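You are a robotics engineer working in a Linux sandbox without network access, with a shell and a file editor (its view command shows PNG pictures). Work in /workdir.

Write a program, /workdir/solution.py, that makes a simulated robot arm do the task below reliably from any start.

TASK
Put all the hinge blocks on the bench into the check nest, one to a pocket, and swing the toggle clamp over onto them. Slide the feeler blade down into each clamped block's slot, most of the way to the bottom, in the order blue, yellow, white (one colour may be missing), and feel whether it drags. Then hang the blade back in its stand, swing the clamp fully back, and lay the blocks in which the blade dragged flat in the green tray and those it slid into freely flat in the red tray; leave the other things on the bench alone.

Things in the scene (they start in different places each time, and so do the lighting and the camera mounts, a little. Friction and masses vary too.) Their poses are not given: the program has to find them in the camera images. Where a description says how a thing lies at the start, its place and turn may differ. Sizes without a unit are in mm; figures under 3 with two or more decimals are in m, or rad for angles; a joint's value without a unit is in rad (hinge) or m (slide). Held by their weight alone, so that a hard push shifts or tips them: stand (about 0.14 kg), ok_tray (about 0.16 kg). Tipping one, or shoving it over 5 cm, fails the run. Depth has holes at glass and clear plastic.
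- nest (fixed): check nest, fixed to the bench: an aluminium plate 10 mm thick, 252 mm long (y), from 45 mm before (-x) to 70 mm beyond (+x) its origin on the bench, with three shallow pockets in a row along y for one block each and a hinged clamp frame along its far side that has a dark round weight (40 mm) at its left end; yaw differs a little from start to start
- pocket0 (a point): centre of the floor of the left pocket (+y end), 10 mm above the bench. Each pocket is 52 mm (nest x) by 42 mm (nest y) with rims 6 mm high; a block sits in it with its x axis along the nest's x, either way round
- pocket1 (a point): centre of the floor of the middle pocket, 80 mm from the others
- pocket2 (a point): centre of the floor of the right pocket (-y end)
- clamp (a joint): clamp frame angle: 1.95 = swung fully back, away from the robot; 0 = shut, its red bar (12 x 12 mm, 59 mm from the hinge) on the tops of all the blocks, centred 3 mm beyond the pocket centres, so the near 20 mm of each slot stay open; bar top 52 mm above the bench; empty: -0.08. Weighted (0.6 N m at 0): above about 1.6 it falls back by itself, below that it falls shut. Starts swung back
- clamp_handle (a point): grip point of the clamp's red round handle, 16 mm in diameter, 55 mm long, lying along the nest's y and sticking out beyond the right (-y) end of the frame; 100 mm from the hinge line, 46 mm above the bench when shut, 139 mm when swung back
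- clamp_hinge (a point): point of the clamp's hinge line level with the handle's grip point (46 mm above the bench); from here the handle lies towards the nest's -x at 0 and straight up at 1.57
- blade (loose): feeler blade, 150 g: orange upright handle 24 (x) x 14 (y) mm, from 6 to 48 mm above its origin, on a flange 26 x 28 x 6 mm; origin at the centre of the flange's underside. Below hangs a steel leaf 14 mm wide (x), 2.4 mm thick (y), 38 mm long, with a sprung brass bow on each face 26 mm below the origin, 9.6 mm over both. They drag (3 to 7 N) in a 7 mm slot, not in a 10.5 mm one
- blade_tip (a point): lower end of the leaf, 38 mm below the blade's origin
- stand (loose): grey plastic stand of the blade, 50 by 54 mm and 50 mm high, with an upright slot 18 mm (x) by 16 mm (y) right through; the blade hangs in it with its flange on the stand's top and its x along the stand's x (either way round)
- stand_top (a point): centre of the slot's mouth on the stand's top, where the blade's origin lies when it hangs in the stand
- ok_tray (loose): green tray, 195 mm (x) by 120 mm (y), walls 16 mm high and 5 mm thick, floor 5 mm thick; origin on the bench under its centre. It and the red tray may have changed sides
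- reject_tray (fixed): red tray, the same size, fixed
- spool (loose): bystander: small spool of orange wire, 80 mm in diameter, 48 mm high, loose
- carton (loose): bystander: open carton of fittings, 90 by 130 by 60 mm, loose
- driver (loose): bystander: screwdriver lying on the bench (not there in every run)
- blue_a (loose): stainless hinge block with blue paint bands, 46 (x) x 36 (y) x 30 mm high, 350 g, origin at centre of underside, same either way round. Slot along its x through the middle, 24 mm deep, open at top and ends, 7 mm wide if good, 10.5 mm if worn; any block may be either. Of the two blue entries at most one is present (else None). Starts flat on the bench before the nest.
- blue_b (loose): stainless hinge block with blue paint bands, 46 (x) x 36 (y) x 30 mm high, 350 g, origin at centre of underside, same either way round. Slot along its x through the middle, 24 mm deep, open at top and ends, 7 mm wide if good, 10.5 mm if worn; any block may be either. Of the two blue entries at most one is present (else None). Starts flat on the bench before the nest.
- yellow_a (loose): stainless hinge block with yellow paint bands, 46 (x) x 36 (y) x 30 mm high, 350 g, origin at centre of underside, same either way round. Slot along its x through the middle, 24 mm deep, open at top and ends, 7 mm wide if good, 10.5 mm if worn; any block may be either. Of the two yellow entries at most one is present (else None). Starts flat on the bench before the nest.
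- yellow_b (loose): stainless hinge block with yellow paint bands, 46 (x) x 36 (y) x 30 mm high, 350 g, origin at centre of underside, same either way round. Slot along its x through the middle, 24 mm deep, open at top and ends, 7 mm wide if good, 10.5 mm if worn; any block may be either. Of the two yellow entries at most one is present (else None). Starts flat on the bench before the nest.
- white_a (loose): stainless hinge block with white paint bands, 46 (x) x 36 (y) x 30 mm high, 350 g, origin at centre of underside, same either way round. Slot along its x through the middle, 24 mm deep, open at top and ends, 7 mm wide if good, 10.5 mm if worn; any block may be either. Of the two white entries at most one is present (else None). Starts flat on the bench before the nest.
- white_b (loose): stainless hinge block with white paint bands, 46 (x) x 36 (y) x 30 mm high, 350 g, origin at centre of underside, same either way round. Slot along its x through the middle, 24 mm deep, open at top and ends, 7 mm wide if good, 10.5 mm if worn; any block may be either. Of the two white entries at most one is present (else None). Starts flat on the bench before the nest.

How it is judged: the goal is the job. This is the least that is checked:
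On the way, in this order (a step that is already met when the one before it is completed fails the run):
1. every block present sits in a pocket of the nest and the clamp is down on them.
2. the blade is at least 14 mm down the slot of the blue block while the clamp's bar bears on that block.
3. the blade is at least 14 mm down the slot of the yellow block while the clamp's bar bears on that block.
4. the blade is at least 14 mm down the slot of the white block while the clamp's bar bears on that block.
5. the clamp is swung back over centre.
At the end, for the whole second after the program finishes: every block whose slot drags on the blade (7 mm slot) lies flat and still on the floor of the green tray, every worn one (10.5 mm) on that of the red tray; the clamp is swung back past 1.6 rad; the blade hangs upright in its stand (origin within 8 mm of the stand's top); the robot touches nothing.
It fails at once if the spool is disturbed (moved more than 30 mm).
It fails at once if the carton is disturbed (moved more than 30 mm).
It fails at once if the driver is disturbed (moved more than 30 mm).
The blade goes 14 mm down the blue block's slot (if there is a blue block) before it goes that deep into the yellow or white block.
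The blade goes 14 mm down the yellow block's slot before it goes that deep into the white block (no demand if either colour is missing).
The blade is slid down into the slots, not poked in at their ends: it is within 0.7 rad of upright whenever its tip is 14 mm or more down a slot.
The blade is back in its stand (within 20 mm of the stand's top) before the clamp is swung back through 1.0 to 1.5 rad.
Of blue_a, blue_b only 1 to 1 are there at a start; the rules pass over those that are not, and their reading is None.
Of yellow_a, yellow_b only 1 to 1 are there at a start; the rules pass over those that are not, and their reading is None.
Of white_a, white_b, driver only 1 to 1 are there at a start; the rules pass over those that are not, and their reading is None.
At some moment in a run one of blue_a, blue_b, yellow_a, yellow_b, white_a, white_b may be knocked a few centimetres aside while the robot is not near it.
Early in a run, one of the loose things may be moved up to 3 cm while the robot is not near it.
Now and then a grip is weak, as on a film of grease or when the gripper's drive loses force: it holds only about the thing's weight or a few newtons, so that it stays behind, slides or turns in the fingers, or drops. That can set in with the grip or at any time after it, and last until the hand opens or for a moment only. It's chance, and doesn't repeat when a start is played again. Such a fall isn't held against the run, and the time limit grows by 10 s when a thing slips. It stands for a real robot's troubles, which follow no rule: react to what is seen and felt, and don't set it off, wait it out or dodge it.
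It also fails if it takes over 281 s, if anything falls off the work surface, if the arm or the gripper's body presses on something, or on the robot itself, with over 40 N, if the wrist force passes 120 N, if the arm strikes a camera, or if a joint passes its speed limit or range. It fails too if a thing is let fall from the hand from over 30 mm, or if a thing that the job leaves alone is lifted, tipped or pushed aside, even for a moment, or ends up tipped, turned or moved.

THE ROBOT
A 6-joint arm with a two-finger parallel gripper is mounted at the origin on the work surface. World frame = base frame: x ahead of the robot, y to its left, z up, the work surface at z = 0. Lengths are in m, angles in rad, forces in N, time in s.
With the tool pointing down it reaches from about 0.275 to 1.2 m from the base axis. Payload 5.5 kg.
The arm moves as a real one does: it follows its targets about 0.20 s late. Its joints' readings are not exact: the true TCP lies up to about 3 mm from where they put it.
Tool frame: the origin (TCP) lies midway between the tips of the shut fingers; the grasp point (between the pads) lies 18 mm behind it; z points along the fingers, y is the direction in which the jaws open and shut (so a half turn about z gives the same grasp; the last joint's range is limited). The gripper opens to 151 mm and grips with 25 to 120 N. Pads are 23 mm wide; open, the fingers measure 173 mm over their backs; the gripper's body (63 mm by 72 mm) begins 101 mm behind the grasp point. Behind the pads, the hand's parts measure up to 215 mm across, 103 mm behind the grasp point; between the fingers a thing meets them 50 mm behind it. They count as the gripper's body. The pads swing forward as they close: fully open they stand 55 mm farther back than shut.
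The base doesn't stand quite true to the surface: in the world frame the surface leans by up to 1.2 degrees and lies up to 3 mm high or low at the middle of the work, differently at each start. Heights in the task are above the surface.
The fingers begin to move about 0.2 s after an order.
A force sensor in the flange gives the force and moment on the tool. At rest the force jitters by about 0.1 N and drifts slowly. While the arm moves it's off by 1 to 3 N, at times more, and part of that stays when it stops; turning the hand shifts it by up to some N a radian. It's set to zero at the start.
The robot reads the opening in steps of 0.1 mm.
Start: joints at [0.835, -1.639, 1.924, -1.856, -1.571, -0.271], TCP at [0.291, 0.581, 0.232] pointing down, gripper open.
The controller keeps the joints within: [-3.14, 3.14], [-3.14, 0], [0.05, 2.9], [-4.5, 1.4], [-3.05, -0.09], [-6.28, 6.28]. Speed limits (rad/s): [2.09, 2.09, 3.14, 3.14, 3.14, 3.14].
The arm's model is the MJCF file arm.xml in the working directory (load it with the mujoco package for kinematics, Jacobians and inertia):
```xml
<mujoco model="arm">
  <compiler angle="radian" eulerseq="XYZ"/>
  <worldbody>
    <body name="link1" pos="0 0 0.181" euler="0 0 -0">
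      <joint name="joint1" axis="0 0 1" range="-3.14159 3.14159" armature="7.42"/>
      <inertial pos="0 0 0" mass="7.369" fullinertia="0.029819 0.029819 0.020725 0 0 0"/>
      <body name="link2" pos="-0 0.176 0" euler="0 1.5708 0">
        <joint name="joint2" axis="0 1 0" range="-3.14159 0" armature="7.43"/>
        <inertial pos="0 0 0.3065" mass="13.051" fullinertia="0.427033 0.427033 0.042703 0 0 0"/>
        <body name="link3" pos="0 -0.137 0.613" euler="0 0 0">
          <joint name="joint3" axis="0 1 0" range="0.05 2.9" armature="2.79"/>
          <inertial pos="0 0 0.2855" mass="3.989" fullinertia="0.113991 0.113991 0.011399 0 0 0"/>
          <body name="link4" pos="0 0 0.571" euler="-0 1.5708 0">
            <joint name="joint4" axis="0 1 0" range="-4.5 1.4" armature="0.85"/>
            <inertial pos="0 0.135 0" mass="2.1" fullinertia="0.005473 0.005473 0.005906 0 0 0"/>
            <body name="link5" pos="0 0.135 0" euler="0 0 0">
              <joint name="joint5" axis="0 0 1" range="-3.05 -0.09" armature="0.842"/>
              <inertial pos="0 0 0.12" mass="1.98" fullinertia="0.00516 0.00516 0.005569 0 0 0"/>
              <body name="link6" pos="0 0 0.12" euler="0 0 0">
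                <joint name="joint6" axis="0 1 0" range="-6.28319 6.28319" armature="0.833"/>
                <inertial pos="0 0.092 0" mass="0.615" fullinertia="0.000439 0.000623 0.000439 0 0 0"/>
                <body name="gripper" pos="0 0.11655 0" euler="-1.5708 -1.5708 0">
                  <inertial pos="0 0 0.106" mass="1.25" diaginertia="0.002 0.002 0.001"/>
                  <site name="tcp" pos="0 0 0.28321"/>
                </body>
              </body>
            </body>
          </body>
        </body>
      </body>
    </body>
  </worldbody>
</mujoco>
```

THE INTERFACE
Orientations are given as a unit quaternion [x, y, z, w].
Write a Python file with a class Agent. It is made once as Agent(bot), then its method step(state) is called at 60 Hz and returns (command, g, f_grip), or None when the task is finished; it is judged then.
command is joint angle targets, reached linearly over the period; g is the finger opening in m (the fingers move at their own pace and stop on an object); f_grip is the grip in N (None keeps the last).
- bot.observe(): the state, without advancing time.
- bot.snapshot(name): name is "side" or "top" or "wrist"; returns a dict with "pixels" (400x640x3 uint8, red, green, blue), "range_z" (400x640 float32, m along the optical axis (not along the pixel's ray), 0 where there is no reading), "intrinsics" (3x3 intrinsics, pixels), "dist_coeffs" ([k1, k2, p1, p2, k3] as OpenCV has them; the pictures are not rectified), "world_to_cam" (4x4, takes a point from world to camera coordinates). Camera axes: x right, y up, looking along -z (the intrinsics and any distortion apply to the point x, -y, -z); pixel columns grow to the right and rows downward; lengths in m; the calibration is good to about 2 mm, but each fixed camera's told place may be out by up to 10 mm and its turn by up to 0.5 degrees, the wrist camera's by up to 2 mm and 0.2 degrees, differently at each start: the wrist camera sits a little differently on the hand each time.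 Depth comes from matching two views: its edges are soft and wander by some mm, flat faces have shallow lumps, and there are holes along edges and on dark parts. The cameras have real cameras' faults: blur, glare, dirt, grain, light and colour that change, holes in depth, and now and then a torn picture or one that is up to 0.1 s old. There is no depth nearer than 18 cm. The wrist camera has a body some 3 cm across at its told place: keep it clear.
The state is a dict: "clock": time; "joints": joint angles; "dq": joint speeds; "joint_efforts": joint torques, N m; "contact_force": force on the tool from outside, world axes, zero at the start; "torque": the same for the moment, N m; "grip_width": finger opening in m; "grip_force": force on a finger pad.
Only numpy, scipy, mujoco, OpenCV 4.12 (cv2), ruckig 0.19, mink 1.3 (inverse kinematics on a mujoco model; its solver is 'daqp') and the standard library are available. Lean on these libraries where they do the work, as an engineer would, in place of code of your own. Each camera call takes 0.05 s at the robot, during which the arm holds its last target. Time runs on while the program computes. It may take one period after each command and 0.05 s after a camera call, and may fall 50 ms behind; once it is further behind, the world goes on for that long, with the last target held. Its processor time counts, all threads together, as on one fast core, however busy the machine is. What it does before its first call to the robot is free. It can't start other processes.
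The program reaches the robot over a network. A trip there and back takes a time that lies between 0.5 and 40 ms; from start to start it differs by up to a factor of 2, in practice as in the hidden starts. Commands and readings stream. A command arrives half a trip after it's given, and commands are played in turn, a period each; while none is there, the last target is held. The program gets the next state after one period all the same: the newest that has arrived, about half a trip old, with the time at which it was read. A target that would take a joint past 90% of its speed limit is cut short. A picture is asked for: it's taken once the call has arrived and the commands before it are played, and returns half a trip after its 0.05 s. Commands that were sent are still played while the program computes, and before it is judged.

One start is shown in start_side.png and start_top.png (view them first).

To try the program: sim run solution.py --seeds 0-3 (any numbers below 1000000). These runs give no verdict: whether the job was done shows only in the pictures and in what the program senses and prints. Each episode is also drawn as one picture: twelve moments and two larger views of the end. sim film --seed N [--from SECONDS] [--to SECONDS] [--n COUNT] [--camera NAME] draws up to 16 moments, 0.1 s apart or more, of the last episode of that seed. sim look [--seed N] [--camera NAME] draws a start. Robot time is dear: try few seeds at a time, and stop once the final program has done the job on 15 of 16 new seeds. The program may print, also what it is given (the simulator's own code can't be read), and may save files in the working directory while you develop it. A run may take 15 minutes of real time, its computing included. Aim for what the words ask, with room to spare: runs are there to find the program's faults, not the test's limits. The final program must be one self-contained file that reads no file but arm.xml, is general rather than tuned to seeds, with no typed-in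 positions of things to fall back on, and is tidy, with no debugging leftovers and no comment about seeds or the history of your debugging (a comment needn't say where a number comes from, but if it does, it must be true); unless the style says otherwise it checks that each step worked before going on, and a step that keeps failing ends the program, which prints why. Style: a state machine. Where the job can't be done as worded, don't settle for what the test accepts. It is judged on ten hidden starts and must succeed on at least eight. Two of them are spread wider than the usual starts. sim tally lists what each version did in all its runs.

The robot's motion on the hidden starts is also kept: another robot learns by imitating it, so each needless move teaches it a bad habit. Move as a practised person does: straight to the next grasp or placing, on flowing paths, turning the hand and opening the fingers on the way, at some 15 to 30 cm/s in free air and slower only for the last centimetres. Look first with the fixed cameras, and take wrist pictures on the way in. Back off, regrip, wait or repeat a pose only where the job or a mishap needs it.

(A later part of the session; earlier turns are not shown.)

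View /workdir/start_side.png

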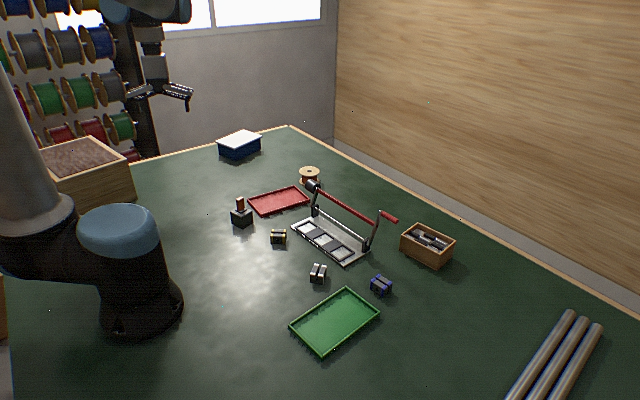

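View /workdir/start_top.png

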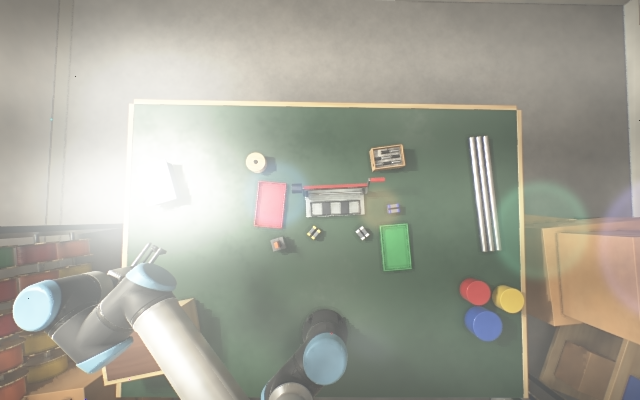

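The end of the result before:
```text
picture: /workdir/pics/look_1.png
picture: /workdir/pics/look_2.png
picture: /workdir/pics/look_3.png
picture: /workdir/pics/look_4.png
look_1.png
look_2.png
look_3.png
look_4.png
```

```bash
cd /workdir; cat > dev/k.py <<'E'
import numpy as np, mujoco, pickle, glob, cv2
np.set_printoptions(precision=4,suppress=True)
m=mujoco.MjModel.from_xml_path('arm.xml'); d=mujoco.MjData(m)
D=pickle.load(open(sorted(glob.glob('data/c0*'))[0],'rb'))
d.qpos[:]=D['st']['joints']; mujoco.mj_forward(m,d)
T=np.eye(4);T[:3,:3]=d.site_xmat[0].reshape(3,3);T[:3,3]=d.site_xpos[0]
print(T); print(np.linalg.inv(T)@np.linalg.inv(D['wrist']['world_to_cam']))
ims=[]
for n in ('top','side','wrist'):
    z=D[n]['range_z']; c=cv2.applyColorMap(np.clip(z/1.6*255,0,255).astype('u1'),cv2.COLORMAP_TURBO); c[z==0]=0
    ims.append(np.hstack([D[n]['pixels'][...,::-1],c]))
cv2.imwrite('pics/a.png',np.vstack(ims))
cv2.imwrite('pics/b.png',np.vstack([cv2.imread(f'pics/look_{i}.png') for i in (1,2,3,4)]))
E
python dev/k.py
```

View /workdir/pics/a.png

View /workdir/pics/b.png

```text
[[ 0.4482  0.8939 -0.      0.2914]
 [ 0.8939 -0.4482 -0.      0.581 ]
 [-0.      0.     -1.      0.232 ]
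 [ 0.      0.      0.      1.    ]]
[[-0.0009  0.9329  0.3602  0.0989]
 [ 1.      0.0006  0.0009 -0.02  ]
 [ 0.0006  0.3602 -0.9329 -0.2229]
 [ 0.      0.      0.      1.    ]]
```

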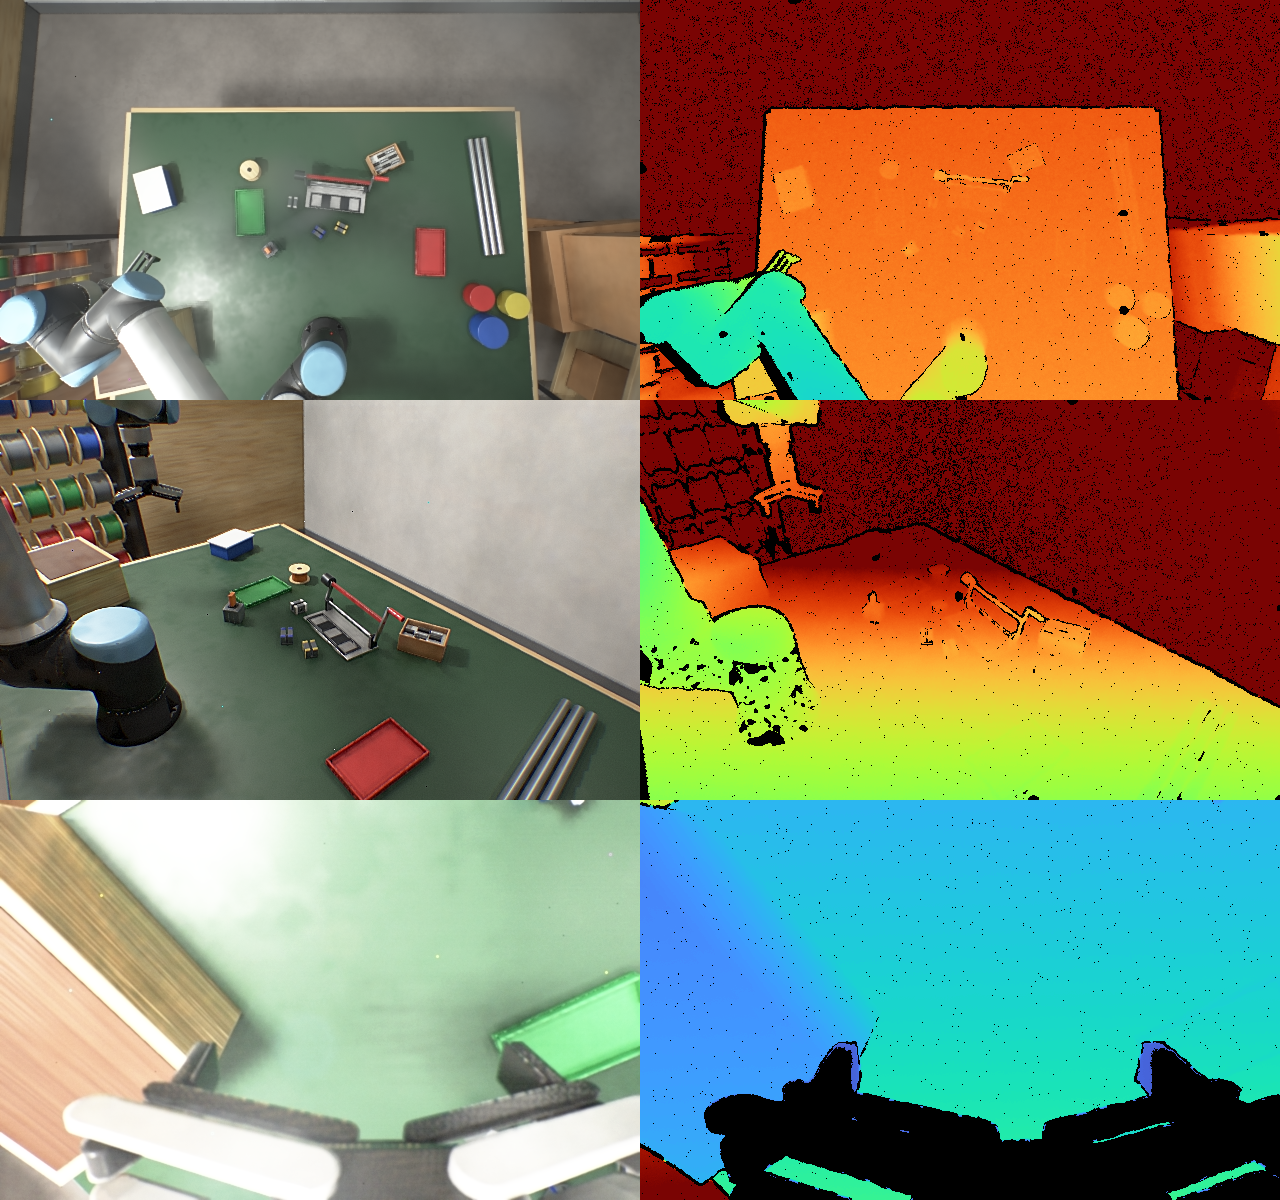

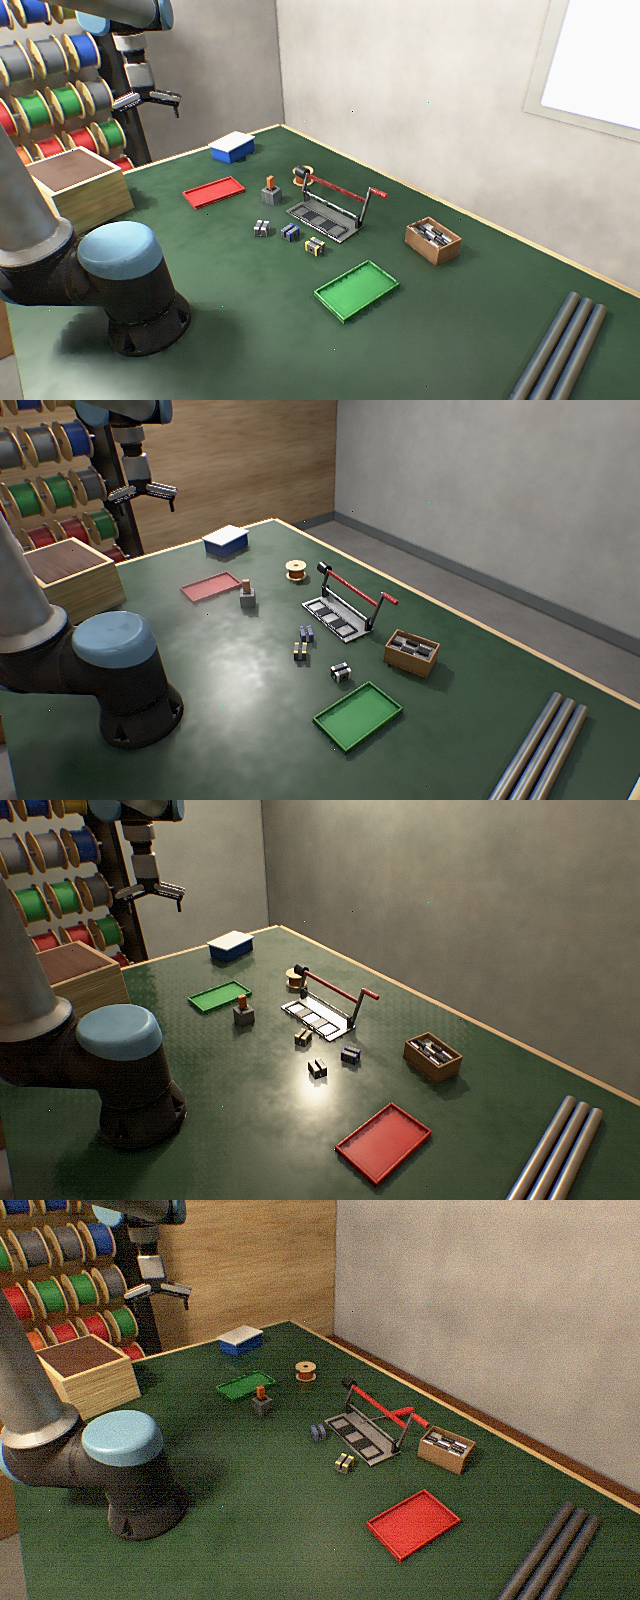

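```bash
cd /workdir; cat > dev/cap1.py <<'E'
import numpy as np, pickle, time, mujoco, mink, ruckig
from scipy.spatial.transform import Rotation as Rot
DT=1/60
def down(yaw): 
    c,s=np.cos(yaw),np.sin(yaw); return np.array([[c,s,0],[s,-c,0],[0,0,-1.]])
class Agent:
    def __init__(s,bot):
        s.m=mujoco.MjModel.from_xml_path('arm.xml'); s.cfg=mink.Configuration(s.m)
        s.task=mink.FrameTask('tcp','site',1.,1.)
        s.bot=bot; s.gen=None; s.log=[]; s.shots=[]; s.g=0.06
    def ik(s,p,R):
        s.task.set_target(mink.SE3.from_rotation_and_translation(mink.SO3.from_matrix(R),p))
        for _ in range(2):
            s.cfg.integrate_inplace(mink.solve_ik(s.cfg,[s.task],DT,'daqp',1e-9),DT)
        return s.cfg.q.copy()
    def go(s,p,yaw,v=0.28,snap=None):
        p=np.array(p);p0,y0=s.p,s.yaw
        T=max(np.linalg.norm(p-p0)/v*1.5,abs(yaw-y0)/1.0,0.4); n=int(T*60)
        for i in range(1,n+1):
            u=i/n;u=u**3*(10-15*u+6*u*u)
            s.p=p0+u*(p-p0); s.yaw=y0+u*(yaw-y0)
            if snap and i in [int(n*k) for k in snap]: s.snap('wrist','mv')
            yield
    def wait(s,t):
        for _ in range(int(t*60)): yield
    def snap(s,n,tag=''):
        t0=s.st['clock']; d=s.bot.snapshot(n); d['name']=n; d['tag']=tag; d['st']=s.st; d['st2']=s.bot.observe(); s.shots.append(d)
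    def run(s):
        s.snap('top');s.snap('side')
        for p,y in [((.45,.2,.25),.4),((.45,.0,.22),0),((.42,0,.12),0),((.52,0,.12),0),((.5,-.17,.22),-1.57),((.42,-.3,.15),0)]:
            yield from s.go(p,y,snap=[.6,.99])
            yield from s.wait(.5); s.snap('wrist','still')
        yield from s.go((.42,-.3,.12),0,v=.02)
        yield from s.go((.42,-.3,.15),0,v=.02)
        yield from s.wait(.5)
        s.snap('top');s.snap('side')
    def step(s,st):
        s.st=st
        if s.gen is None:
            s.cfg.update(st['joints']); T=s.cfg.get_transform_frame_to_world('tcp','site').as_matrix()
            s.p=T[:3,3].copy(); s.yaw=np.arctan2(T[1,0],T[0,0]); s.gen=s.run()
        try: next(s.gen)
        except StopIteration:
            pickle.dump((s.shots,s.log),open('/workdir/data/c1_%d.pk'%int(time.time()*1000),'wb')); return None
        t=time.process_time(); q=s.ik(s.p,down(s.yaw)); 
        s.log.append((st,q,s.p,time.process_time()-t))
        return q,s.g,40
E
time sim run dev/cap1.py --seeds 0-4; ls data pics
```

```text
seed 0: ran (18.87 s)
  peaks (forces smoothed over 0.04 s; joint_speed as a share of its limit): {'wrist_N': 2.66, 'joint_speed': 0.68}
seed 1: ran (18.89 s, 0.05 s of it while the program computed)
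  peaks (forces smoothed over 0.04 s; joint_speed as a share of its limit): {'wrist_N': 2.74, 'joint_speed': 0.68}
seed 2: ran (18.63 s)
  peaks (forces smoothed over 0.04 s; joint_speed as a share of its limit): {'wrist_N': 2.6, 'joint_speed': 0.68}
seed 3: ran (18.87 s)
  peaks (forces smoothed over 0.04 s; joint_speed as a share of its limit): {'wrist_N': 2.67, 'joint_speed': 0.68}
seed 4: ran (18.87 s)
  peaks (forces smoothed over 0.04 s; joint_speed as a share of its limit): {'wrist_N': 2.67, 'joint_speed': 0.68}
seed 0 drawn, picture: /workdir/pics/film_7_0.png
seed 1 drawn, picture: /workdir/pics/film_7_1.png
seed 2 drawn, picture: /workdir/pics/film_7_2.png
seed 3 drawn, picture: /workdir/pics/film_7_3.png
seed 4 drawn, picture: /workdir/pics/film_7_4.png
5 run
data:
c0_1799219510409.pk
c0_1799219511120.pk
c1_1799219683818.pk
c1_1799219687461.pk
c1_1799219690505.pk
c1_1799219691421.pk
c1_1799219752233.pk

pics:
a.png
b.png
film_7_0.png
film_7_1.png
film_7_2.png
film_7_3.png
film_7_4.png
look_1.png
look_2.png
look_3.png
look_4.png

real	2m25.420s
user	0m0.070s
sys	0m0.039s
```

```bash
cd /workdir; cat > dev/v1.py <<'E'
import numpy as np, pickle, glob, cv2,sys
F=sorted(glob.glob('data/c1*'))
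def cloud(s):
    K=s['intrinsics'];u,v=np.meshgrid(np.arange(640.),np.arange(400.))
    n=cv2.undistortPoints(np.stack([u,v],-1).reshape(-1,1,2),K,np.array(s['dist_coeffs'])).reshape(400,640,2)
    z=s['range_z'];P=np.stack([n[...,0]*z,-n[...,1]*z,-z],-1);T=np.linalg.inv(s['world_to_cam'])
    return P@T[:3,:3].T+T[:3,3]
if __name__=='__main__':
  shots,log=pickle.load(open(F[0],'rb'))
  ims=[]
  for s in [s for s in shots if s['tag']=='still'][:5]:
    P=cloud(s);c=cv2.applyColorMap(np.clip((P[...,2]+.01)/.08*255,0,255).astype('u1'),cv2.COLORMAP_TURBO);c[s['range_z']==0]=0
    ims.append(np.hstack([s['pixels'][...,::-1],c]))
  cv2.imwrite('pics/a.png',np.vstack(ims[1:]))
  ims=[]
  for f in F[1:]:
    shots,log=pickle.load(open(f,'rb'))
    ims.append(np.hstack([s['pixels'][...,::-1] for s in [s for s in shots if s['tag']=='still'][1:3]]))
  cv2.imwrite('pics/b.png',np.vstack(ims))
  print(np.mean([l[3] for l in log]))
E
python dev/v1.py
```

View /workdir/pics/a.png

View /workdir/pics/b.png

View /workdir/pics/film_7_0.png

```text
0.0008666438311827966
```

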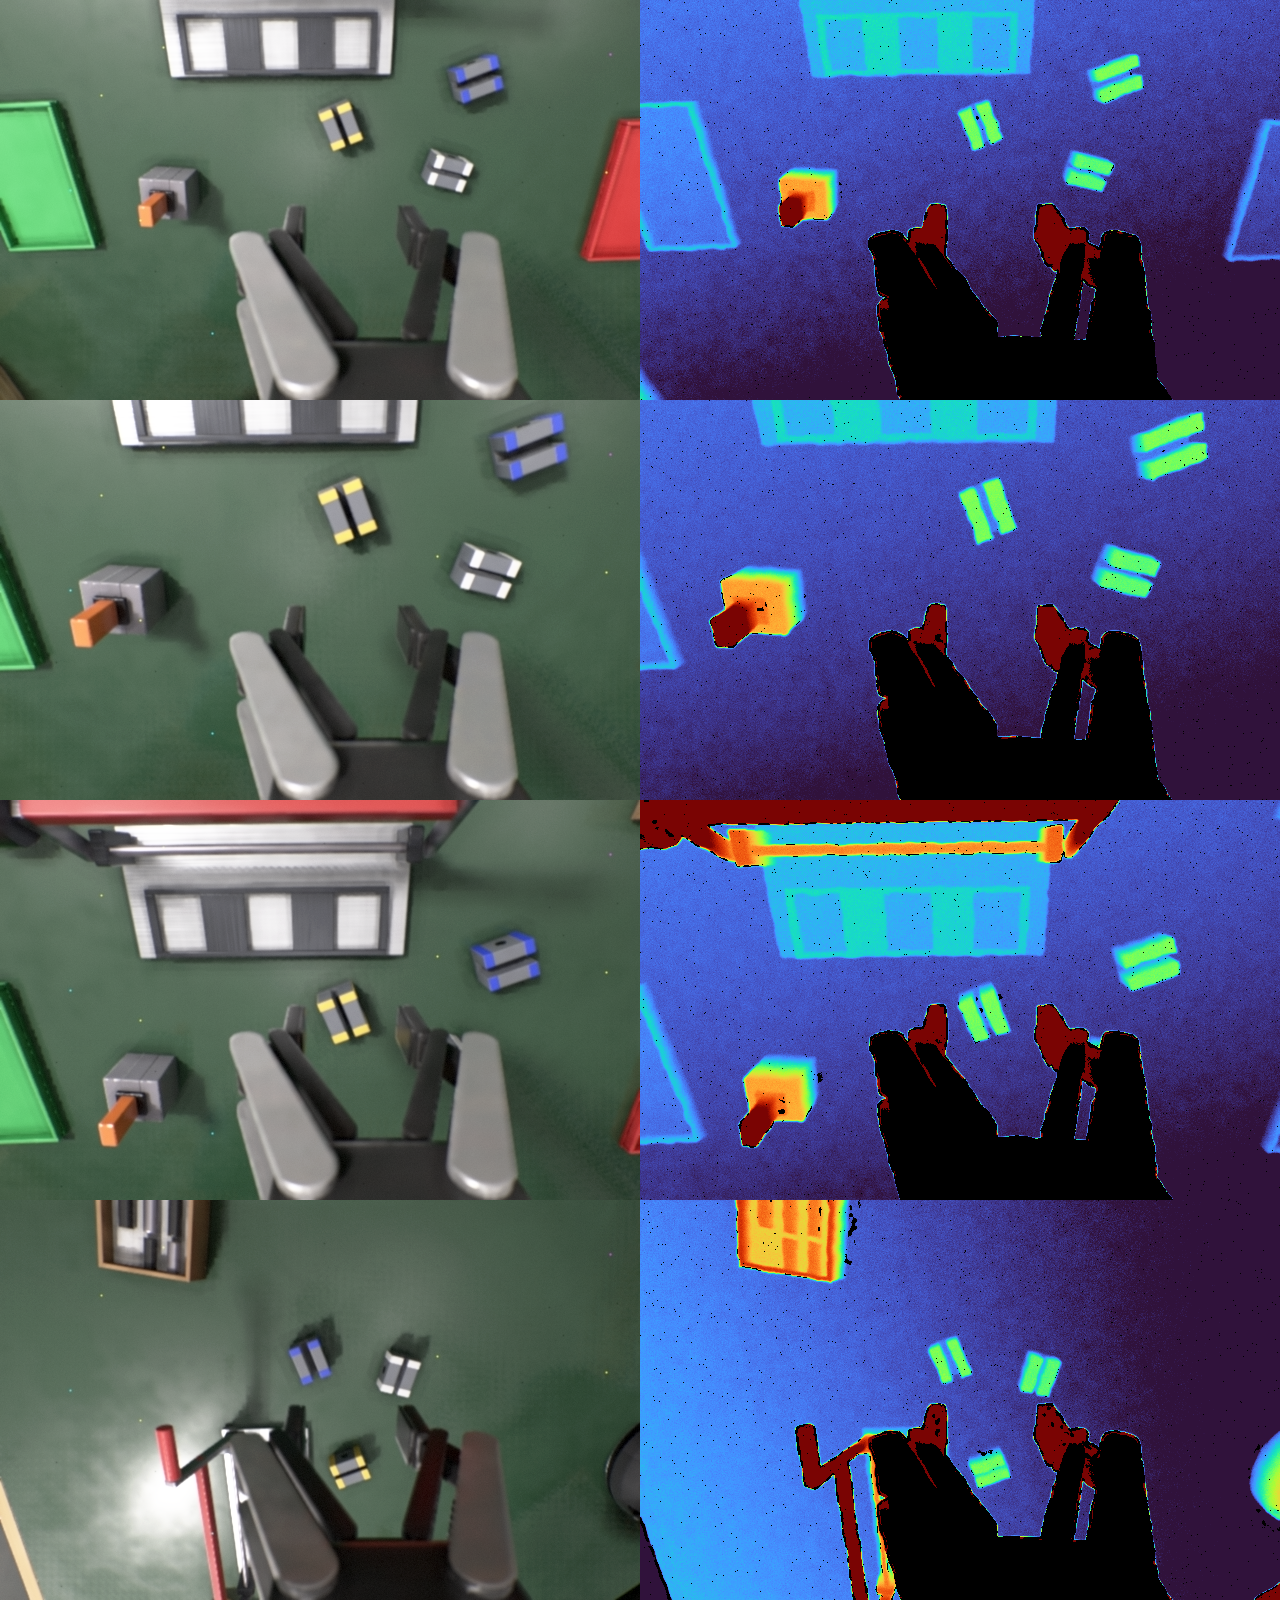

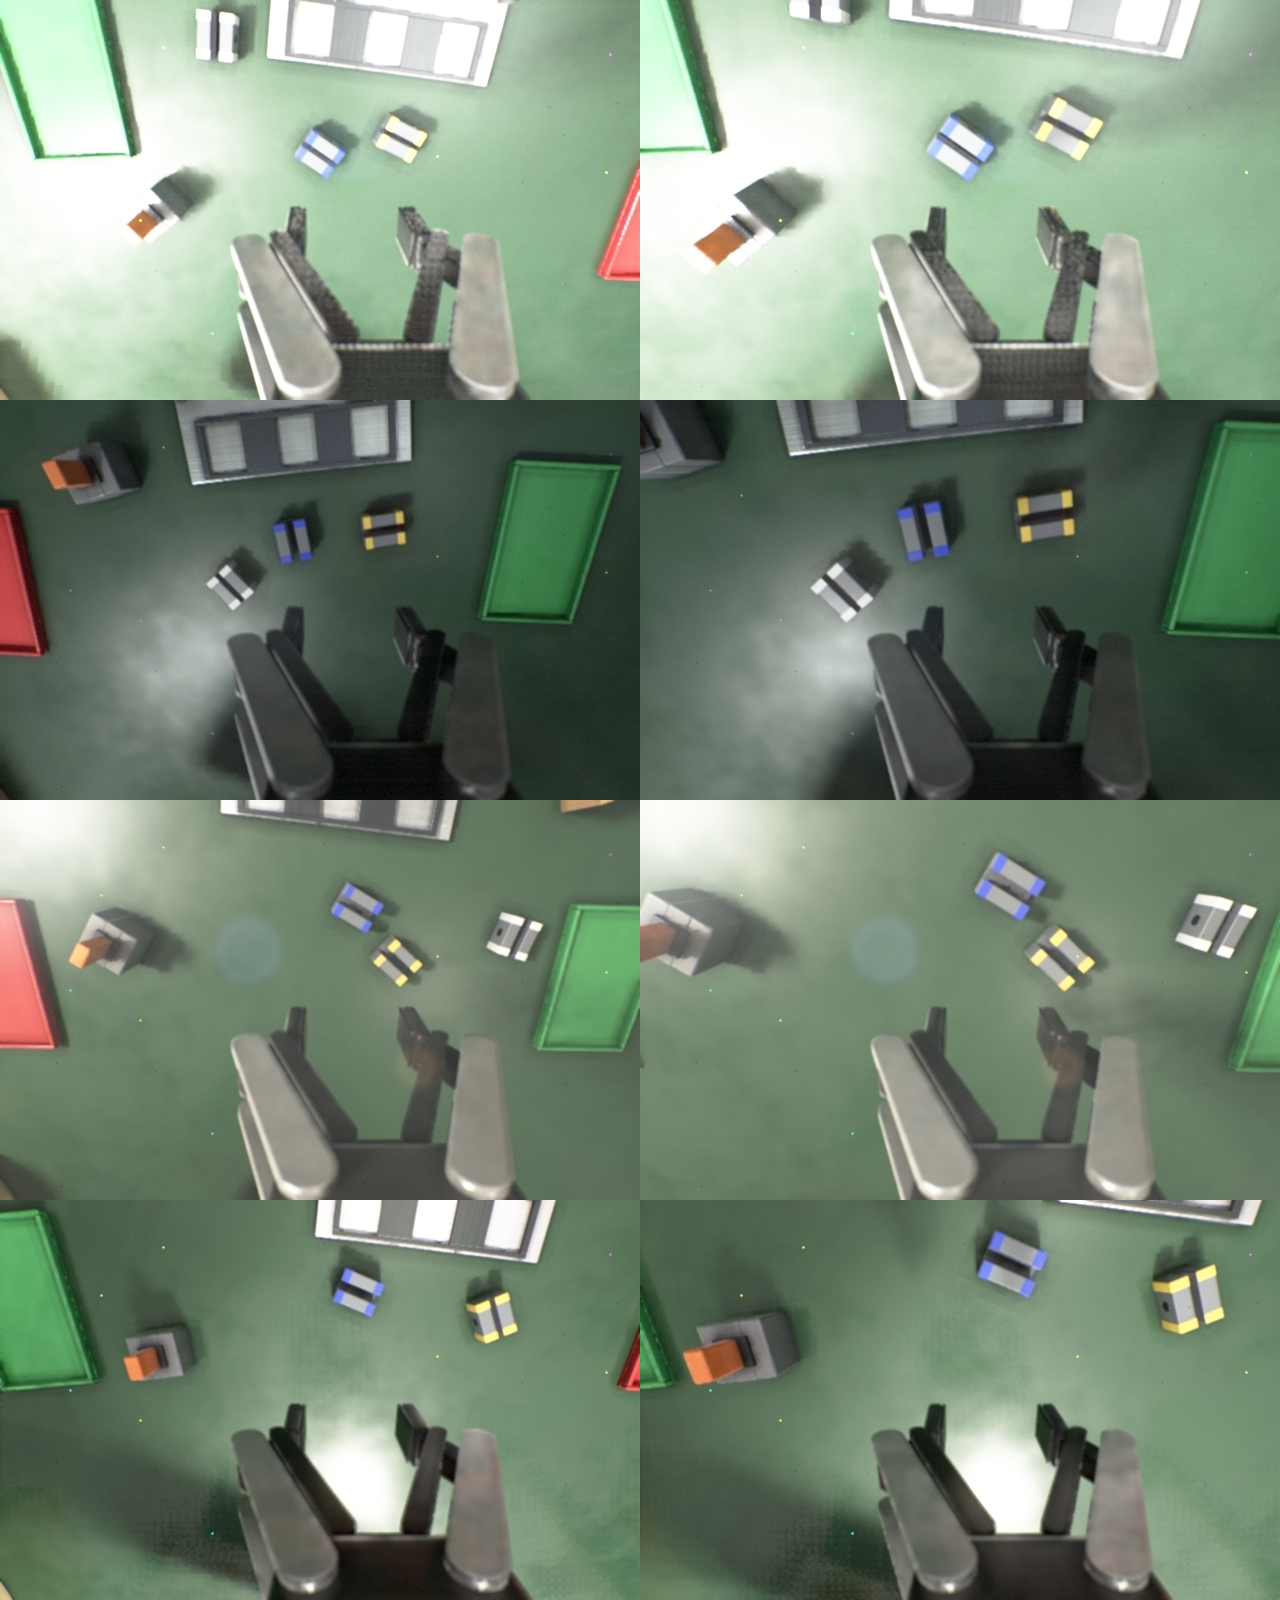

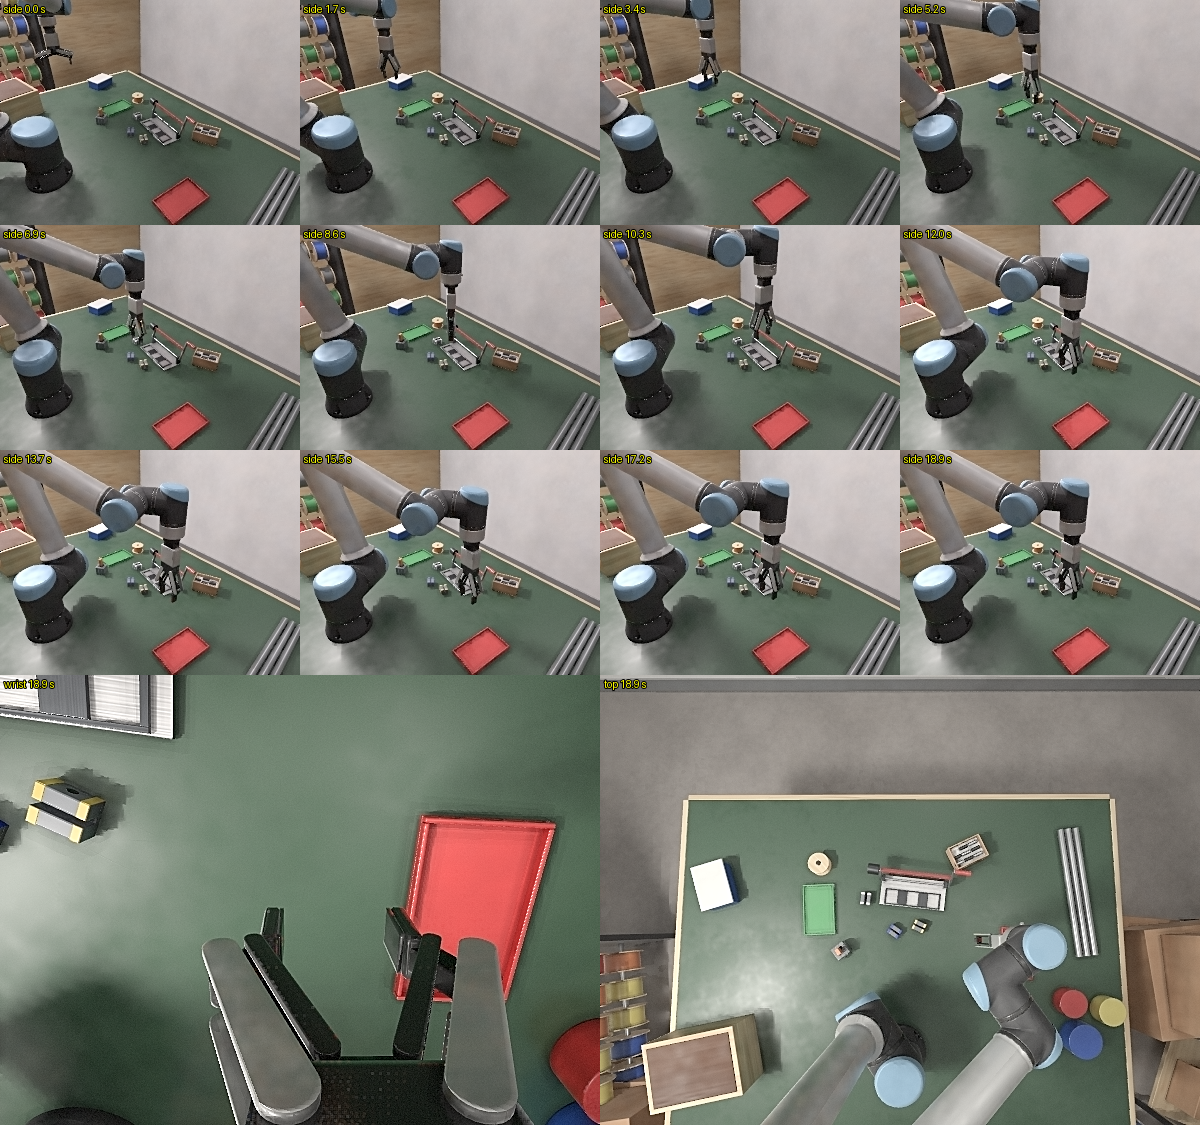

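```bash
cd /workdir; cat > dev/plot.py <<'E'
import numpy as np, cv2
def plot(t,groups,path,W=1400,H=220):
    ims=[]
    for name,Y in groups:
        Y=np.asarray(Y,float); Y=Y.reshape(len(t),-1); im=np.full((H,W,3),255,'u1'); lo,hi=Y.min(),Y.max()+1e-9
        X=((np.asarray(t)-t[0])/(t[-1]-t[0])*(W-70)+60).astype(int)
        for v in np.linspace(lo,hi,5):
            y=int(H-15-(v-lo)/(hi-lo)*(H-30)); cv2.line(im,(60,y),(W,y),(225,225,225)); cv2.putText(im,'%.4g'%v,(0,y+4),0,.4,(0,0,0))
        for v in np.linspace(t[0],t[-1],15):
            x=int((v-t[0])/(t[-1]-t[0])*(W-70)+60); cv2.line(im,(x,0),(x,H),(235,235,235)); cv2.putText(im,'%.1f'%v,(x-10,H-2),0,.4,(0,0,0))
        for k in range(Y.shape[1]):
            cv2.polylines(im,[np.stack([X,(H-15-(Y[:,k]-lo)/(hi-lo)*(H-30)).astype(int)],1).astype(np.int32)],False,[(0,0,220),(0,150,0),(220,0,0),(0,150,220),(150,0,150),(0,0,0)][k%6])
        cv2.putText(im,name,(70,14),0,.5,(0,0,0)); ims.append(im)
    cv2.imwrite(path,np.vstack(ims))
E
cat > dev/v2.py <<'E'
from v1 import *
from plot import plot
import mujoco
np.set_printoptions(precision=4,suppress=True,linewidth=170)
m=mujoco.MjModel.from_xml_path('arm.xml'); d=mujoco.MjData(m)
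def fk(q):
    d.qpos[:]=q; mujoco.mj_kinematics(m,d);T=np.eye(4);T[:3,:3]=d.site_xmat[0].reshape(3,3);T[:3,3]=d.site_xpos[0];return T
def plane(P,ok):
    Q=P[ok&(abs(P[...,2])<.03)&(P[...,0]>.2)&(P[...,0]<.85)&(abs(P[...,1])<.55)][::7]
    A=np.c_[Q[:,0]-.5,Q[:,1],np.ones(len(Q))];w=np.ones(len(Q),bool)
    for th in (.01,.005,.004,.004,.004):
        c=np.linalg.lstsq(A[w],Q[w,2],rcond=None)[0];r=Q[:,2]-A@c;w=abs(r)<th
    return c,r[w].std()
if __name__=='__main__':
  for f in F[:3]:
    shots,log=pickle.load(open(f,'rb'));print(f)
    for s in shots:
        P=cloud(s);c,sd=plane(P,s['range_z']>0)
        h=P[...,2]-(c[0]*(P[...,0]-.5)+c[1]*P[...,1]+c[2])
        mk=cv2.morphologyEx(((h>.024)&(h<.036)&(s['range_z']>0)).astype('u1'),cv2.MORPH_CLOSE,np.ones((11,11)))
        n,l=cv2.connectedComponents(mk);o=[]
        for i in range(1,n):
            k=(l==i)&(h>.026)&(h<.036)&(s['range_z']>0)
            if k.sum()>40:
                r=cv2.minAreaRect(P[k][:,:2].astype('f4')*1000)
                if 30<min(r[1])<42 and 40<max(r[1])<52:o.append((*np.round(r[0],1).tolist(),round(float(np.median(h[k])*1000),1)))
        Tc=np.linalg.inv(s['world_to_cam'])
        print(s['name'],s['tag'],'%.3f %.3f'%(s['st']['clock'],s['st2']['clock']),c*1000,'%.1f'%(sd*1000),(np.linalg.inv(fk(s['st2']['joints']))@Tc)[:3,3]*1000 if s['name']=='wrist' else '',sorted(o))
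  t=[l[0]['clock'] for l in log]
  p=np.array([fk(l[0]['joints'])[:3,3] for l in log]);pc=np.array([l[2] for l in log])
  plot(t,[('p',np.c_[p,pc]),('err',p-pc),('F',[l[0]['contact_force'] for l in log]),('M',[l[0]['torque'] for l in log]),('w',[l[0]['grip_width'] for l in log])],'pics/a.png')
E
python dev/v2.py
```

View /workdir/pics/a.png

```text
data/c1_1799219683818.pk
top  0.000 0.075 [16.2299 -0.7981 -0.5879] 2.2  []
side  0.000 0.167 [ 20.6594  -2.1173 -10.0311] 1.9  [(425.8, -133.7, 29.7), (479.6, -2.6, 27.6)]
wrist mv 1.467 1.558 [18.382   8.8376 -4.9668] 1.1 [ 103.6141  -39.1505 -222.1546] []
wrist mv 2.408 2.500 [19.868   8.7727 -4.0796] 1.1 [  98.845   -22.8263 -222.7877] [(418.7, -136.2, 29.7), (476.7, -1.7, 29.8), (528.3, -154.4, 29.6)]
wrist still 3.050 3.142 [20.0182  8.7236 -4.0597] 1.1 [  98.8581  -20.0025 -222.8988] [(418.5, -135.9, 29.8), (476.7, -1.7, 29.8), (528.7, -154.6, 29.7)]
wrist mv 3.775 3.875 [20.0979  8.6171 -3.8985] 1.1 [ 101.8708  -41.3135 -225.6185] [(420.1, -136.1, 29.8), (477.3, -1.6, 29.5), (529.2, -154.5, 29.7)]
wrist mv 4.292 4.392 [20.8108  8.4666 -3.3766] 1.0 [  98.8525  -27.6851 -223.8582] [(421.3, -137.4, 29.8), (478.7, -2.9, 29.6), (530.9, -155.8, 29.8)]
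wrist still 4.925 5.017 [20.6655  8.3327 -3.3491] 1.0 [  98.8538  -20.0165 -222.888 ] [(421.3, -137.0, 29.6), (478.5, -3.0, 29.8), (530.9, -155.4, 29.7)]
wrist mv 5.317 5.408 [20.289   8.3313 -3.5538] 1.0 [ 101.7322  -20.0649 -232.9333] [(421.2, -137.1, 29.7), (478.3, -3.0, 29.7), (530.9, -155.3, 29.7)]
wrist mv 5.625 5.717 [20.7892  8.0537 -3.3836] 0.9 [ 101.6232  -19.9301 -231.9266] [(420.8, -137.0, 30.0), (478.1, -3.1, 29.8), (530.9, -156.2, 29.7)]
wrist still 6.250 6.350 [20.6795  7.9182 -3.303 ] 0.8 [  98.8718  -20.0063 -222.9194] [(420.9, -138.1, 29.9), (478.1, -3.5, 29.9), (530.6, -156.1, 29.9)]
wrist mv 6.650 6.750 [20.6997  8.0402 -3.4145] 0.8 [  86.435   -20.2051 -222.5038] [(420.9, -137.7, 29.9), (478.1, -3.2, 29.9), (530.5, -155.8, 29.8)]
wrist mv 6.950 7.042 [20.6714  8.2396 -3.6618] 0.8 [  90.0712  -20.0418 -222.8647] [(477.6, -2.1, 29.9), (530.2, -155.6, 29.8)]
wrist still 7.575 7.667 [20.8591  8.1536 -3.697 ] 0.8 [  98.8275  -19.9993 -222.889 ] [(478.5, -1.8, 29.9), (530.3, -155.4, 29.8)]
wrist mv 8.583 8.675 [22.3176  8.0006 -3.5157] 0.9 [  90.5924  -36.4616 -217.1419] [(531.8, -155.3, 29.7)]
wrist mv 9.292 9.392 [23.9743  6.5662 -3.5859] 0.9 [  96.0311  -22.5809 -221.4871] [(423.0, -137.4, 29.9), (483.6, -1.9, 29.4), (533.1, -156.7, 29.8)]
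wrist still 9.925 10.025 [24.1537  6.0873 -3.642 ] 0.9 [  98.8453  -20.0061 -222.8787] [(422.8, -138.0, 30.0), (533.0, -156.3, 29.7)]
wrist mv 10.942 11.033 [22.4034  5.8353 -3.2351] 1.1 [  98.1714  -19.561  -226.8964] [(533.1, -156.1, 29.5)]
wrist mv 11.650 11.742 [20.712   6.1081 -3.2967] 1.0 [ 100.1816  -19.7143 -223.7376] [(423.4, -139.1, 29.9), (480.4, -4.3, 29.8), (533.6, -157.1, 29.9)]
wrist still 12.275 12.367 [20.3233  5.9999 -3.3669] 1.0 [  98.8539  -19.9998 -222.8785] [(423.2, -138.4, 30.0), (480.3, -4.3, 29.8), (532.9, -157.1, 30.0)]
top  17.367 17.467 [16.7642  0.4502 -0.5595] 2.2  []
side  17.367 17.558 [ 20.9371  -2.8126 -10.1099] 1.9  [(424.7, -137.0, 29.3)]
data/c1_1799219687461.pk
top  0.000 0.075 [-1.7966 12.5411 10.3022] 2.2  []
side  0.000 0.167 [-9.2776 14.2853 -4.4394] 1.9  [(442.2, 23.7, 29.1), (458.4, -70.0, 30.2), (570.2, 129.9, 27.5)]
wrist mv 1.467 1.558 [-0.7284 15.4331  1.1327] 1.2 [ 103.61    -39.1428 -222.1633] [(442.8, 22.5, 29.2), (459.5, -72.0, 29.4), (569.7, 131.0, 29.2)]
wrist mv 2.408 2.500 [ 0.1253 15.4807  2.1842] 1.1 [  98.8553  -22.8104 -222.7903] [(444.9, 22.6, 29.8), (462.4, -72.0, 29.6), (572.2, 131.4, 29.5)]
wrist still 3.050 3.142 [ 0.1082 15.4143  2.2168] 1.1 [  98.8633  -20.0071 -222.8829] [(445.3, 22.6, 29.7), (461.6, -72.4, 29.6), (572.1, 131.1, 29.6)]
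wrist mv 3.775 3.875 [ 0.8264 15.417   2.5197] 1.0 [ 101.8714  -41.3059 -225.5987] [(445.8, 23.1, 29.5), (463.1, -71.3, 29.7), (573.3, 131.2, 29.6)]
wrist mv 4.292 4.392 [ 3.1762 15.8684  3.4038] 1.2 [  98.8579  -27.686  -223.8746] [(446.8, 21.0, 29.4), (464.4, -72.2, 29.5), (574.3, 130.5, 29.2)]
wrist still 4.925 5.017 [ 3.8174 16.122   3.5385] 1.2 [  98.8554  -20.0103 -222.8928] [(447.5, 21.0, 29.4), (464.2, -72.7, 29.5), (574.3, 130.4, 29.1)]
wrist mv 5.317 5.408 [ 3.3834 16.2811  3.3305] 1.2 [ 101.7194  -20.0763 -232.9086] [(447.5, 20.9, 29.4), (464.3, -72.3, 29.6), (574.3, 130.2, 29.1)]
wrist mv 5.625 5.717 [ 2.0131 15.3948  3.2191] 0.9 [ 101.6299  -19.9437 -231.9202] [(446.7, 20.7, 29.7), (464.5, -73.0, 29.7)]
wrist still 6.250 6.350 [ 1.3289 15.0034  3.1755] 0.8 [  98.8648  -20.0026 -222.9187] [(446.5, 20.3, 29.8), (464.0, -73.3, 29.8)]
wrist mv 6.650 6.750 [ 1.3598 15.1956  3.0726] 0.8 [  86.4312  -20.2054 -222.5159] [(446.7, 20.9, 29.8), (463.8, -73.0, 29.8)]
wrist mv 6.950 7.042 [ 1.7319 15.5406  2.8579] 0.9 [  90.0684  -20.0277 -222.8456] [(447.5, 23.3, 29.8), (573.6, 130.3, 29.6)]
wrist still 7.575 7.667 [ 1.6904 15.3887  2.7746] 0.9 [  98.8218  -19.9974 -222.8769] [(446.3, 23.6, 29.8), (573.4, 130.6, 29.8)]
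wrist mv 8.583 8.675 [ 2.7916 15.3788  3.1151] 1.0 [  90.5844  -36.4714 -217.1386] [(465.1, -71.5, 29.9), (574.8, 130.7, 29.4)]
wrist mv 9.292 9.392 [ 5.0597 11.9522  2.9258] 0.9 [  96.0308  -22.5806 -221.5023] [(450.1, 21.6, 29.7), (467.4, -72.7, 29.8)]
wrist still 9.925 10.025 [ 5.2999 11.4705  2.8901] 0.9 [  98.8636  -19.9966 -222.87  ] [(451.0, 21.0, 29.6), (467.5, -72.3, 29.7)]
wrist mv 10.942 11.033 [ 3.2414 11.7485  3.451 ] 1.2 [  98.1744  -19.5512 -226.9093] []
wrist mv 11.650 11.742 [ 0.3132 12.7134  3.4747] 0.9 [ 100.1701  -19.719  -223.7327] [(449.0, 19.8, 29.7), (466.4, -74.6, 29.9)]
wrist still 12.275 12.367 [ 0.2431 12.8104  3.4793] 0.9 [  98.8623  -19.996  -222.8736] [(446.7, 16.3, 29.8), (466.6, -74.3, 29.9)]
top  17.367 17.467 [-2.3888 12.9816 10.0387] 2.2  []
side  17.367 17.558 [-9.2207 14.6304 -4.5291] 1.9  [(459.4, -70.2, 28.5), (569.4, 129.8, 27.7)]
data/c1_1799219690505.pk
top  0.000 0.075 [-19.1794   6.5822  -3.4818] 2.2  [(397.6, 141.2, 28.4)]
side  0.000 0.158 [-21.0969  -1.744   -6.1391] 1.9  [(473.0, -60.8, 28.3)]
wrist mv 1.458 1.558 [-17.411    2.8864  -1.2858] 1.3 [ 104.2725  -42.2603 -222.0025] [(456.4, 52.5, 29.6), (470.2, -52.6, 29.7)]
wrist mv 2.408 2.500 [-16.278    2.0416  -0.2872] 1.2 [  98.8583  -22.809  -222.8183] [(404.7, 130.1, 29.4), (459.6, 53.7, 29.5), (473.3, -51.4, 29.5)]
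wrist still 3.050 3.150 [-16.112    2.0042  -0.2744] 1.2 [  98.8562  -20.012  -222.8658] [(403.9, 131.4, 29.6), (460.0, 53.6, 29.5), (472.7, -52.0, 29.6)]
wrist mv 3.783 3.875 [-15.9545   1.6532  -0.0767] 1.1 [ 101.5303  -38.286  -225.2123] [(405.5, 130.3, 29.6), (459.7, 53.3, 29.8), (472.8, -51.3, 29.7)]
wrist mv 4.292 4.392 [-15.4783   0.6051   0.4135] 1.1 [  98.8546  -27.7133 -223.8711] [(406.3, 129.7, 29.6), (462.2, 52.8, 29.8), (474.9, -51.8, 29.8)]
wrist still 4.925 5.017 [-15.303    0.4992   0.4369] 1.0 [  98.8583  -20.0082 -222.8837] [(406.2, 130.5, 29.5), (461.9, 52.1, 29.8), (475.5, -52.9, 29.7)]
wrist mv 5.317 5.417 [-15.6389   0.4631   0.2804] 1.0 [ 102.2797  -20.0773 -234.7919] [(406.5, 130.5, 29.6), (461.6, 52.4, 29.8), (475.2, -53.2, 29.6)]
wrist mv 5.633 5.725 [-14.5396  -0.9095   0.7903] 1.2 [ 101.5955  -19.9393 -231.8271] [(406.1, 130.0, 29.6), (461.4, 52.6, 29.6), (475.7, -52.3, 29.4)]
wrist still 6.258 6.358 [-14.8566  -0.7363   0.8193] 1.1 [  98.8703  -20.0047 -222.9167] [(405.8, 129.3, 29.8), (461.6, 52.6, 29.7), (475.2, -52.6, 29.5)]
wrist mv 6.658 6.750 [-15.1473  -0.6514   0.6815] 1.1 [  88.3523  -20.154  -222.5636] [(405.6, 129.8, 29.8), (461.6, 51.9, 29.7), (475.0, -52.1, 29.6)]
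wrist mv 6.950 7.042 [-15.9906  -0.5119   0.3598] 1.0 [  89.9399  -20.0111 -222.8734] [(461.6, 52.9, 29.8), (474.3, -52.0, 29.5)]
wrist still 7.575 7.667 [-15.862   -0.344    0.3031] 1.1 [  98.8274  -20.0037 -222.8818] [(475.1, -51.7, 29.5)]
wrist mv 8.583 8.675 [-14.2763  -0.3553   0.4456] 1.1 [  90.5879  -36.4724 -217.1353] [(476.9, -52.1, 29.6)]
wrist mv 9.292 9.383 [-13.1676  -1.1407   0.2432] 1.1 [  96.3639  -22.2839 -221.6572] [(467.0, 52.1, 29.7), (478.2, -53.3, 29.7)]
wrist still 9.917 10.008 [-13.0317  -1.6154   0.2315] 1.1 [  98.837   -20.005  -222.8815] [(479.7, -54.7, 29.6)]
wrist mv 10.925 11.017 [-14.1794   0.0226   0.5184] 1.0 [  98.1767  -19.5572 -226.9107] [(409.7, 128.7, 29.4), (465.5, 52.0, 29.5)]
wrist mv 11.633 11.725 [-15.2864  -0.4443   0.5131] 1.0 [ 100.1727  -19.7121 -223.7227] []
wrist still 12.258 12.350 [-15.1443  -0.4182   0.5245] 1.0 [  98.8631  -19.992  -222.8905] []
top  17.350 17.442 [-19.2643   7.0541  -3.7694] 2.2  []
side  17.350 17.525 [-20.7603  -1.2657  -6.005 ] 1.8  [(462.4, 44.8, 28.8)]
```

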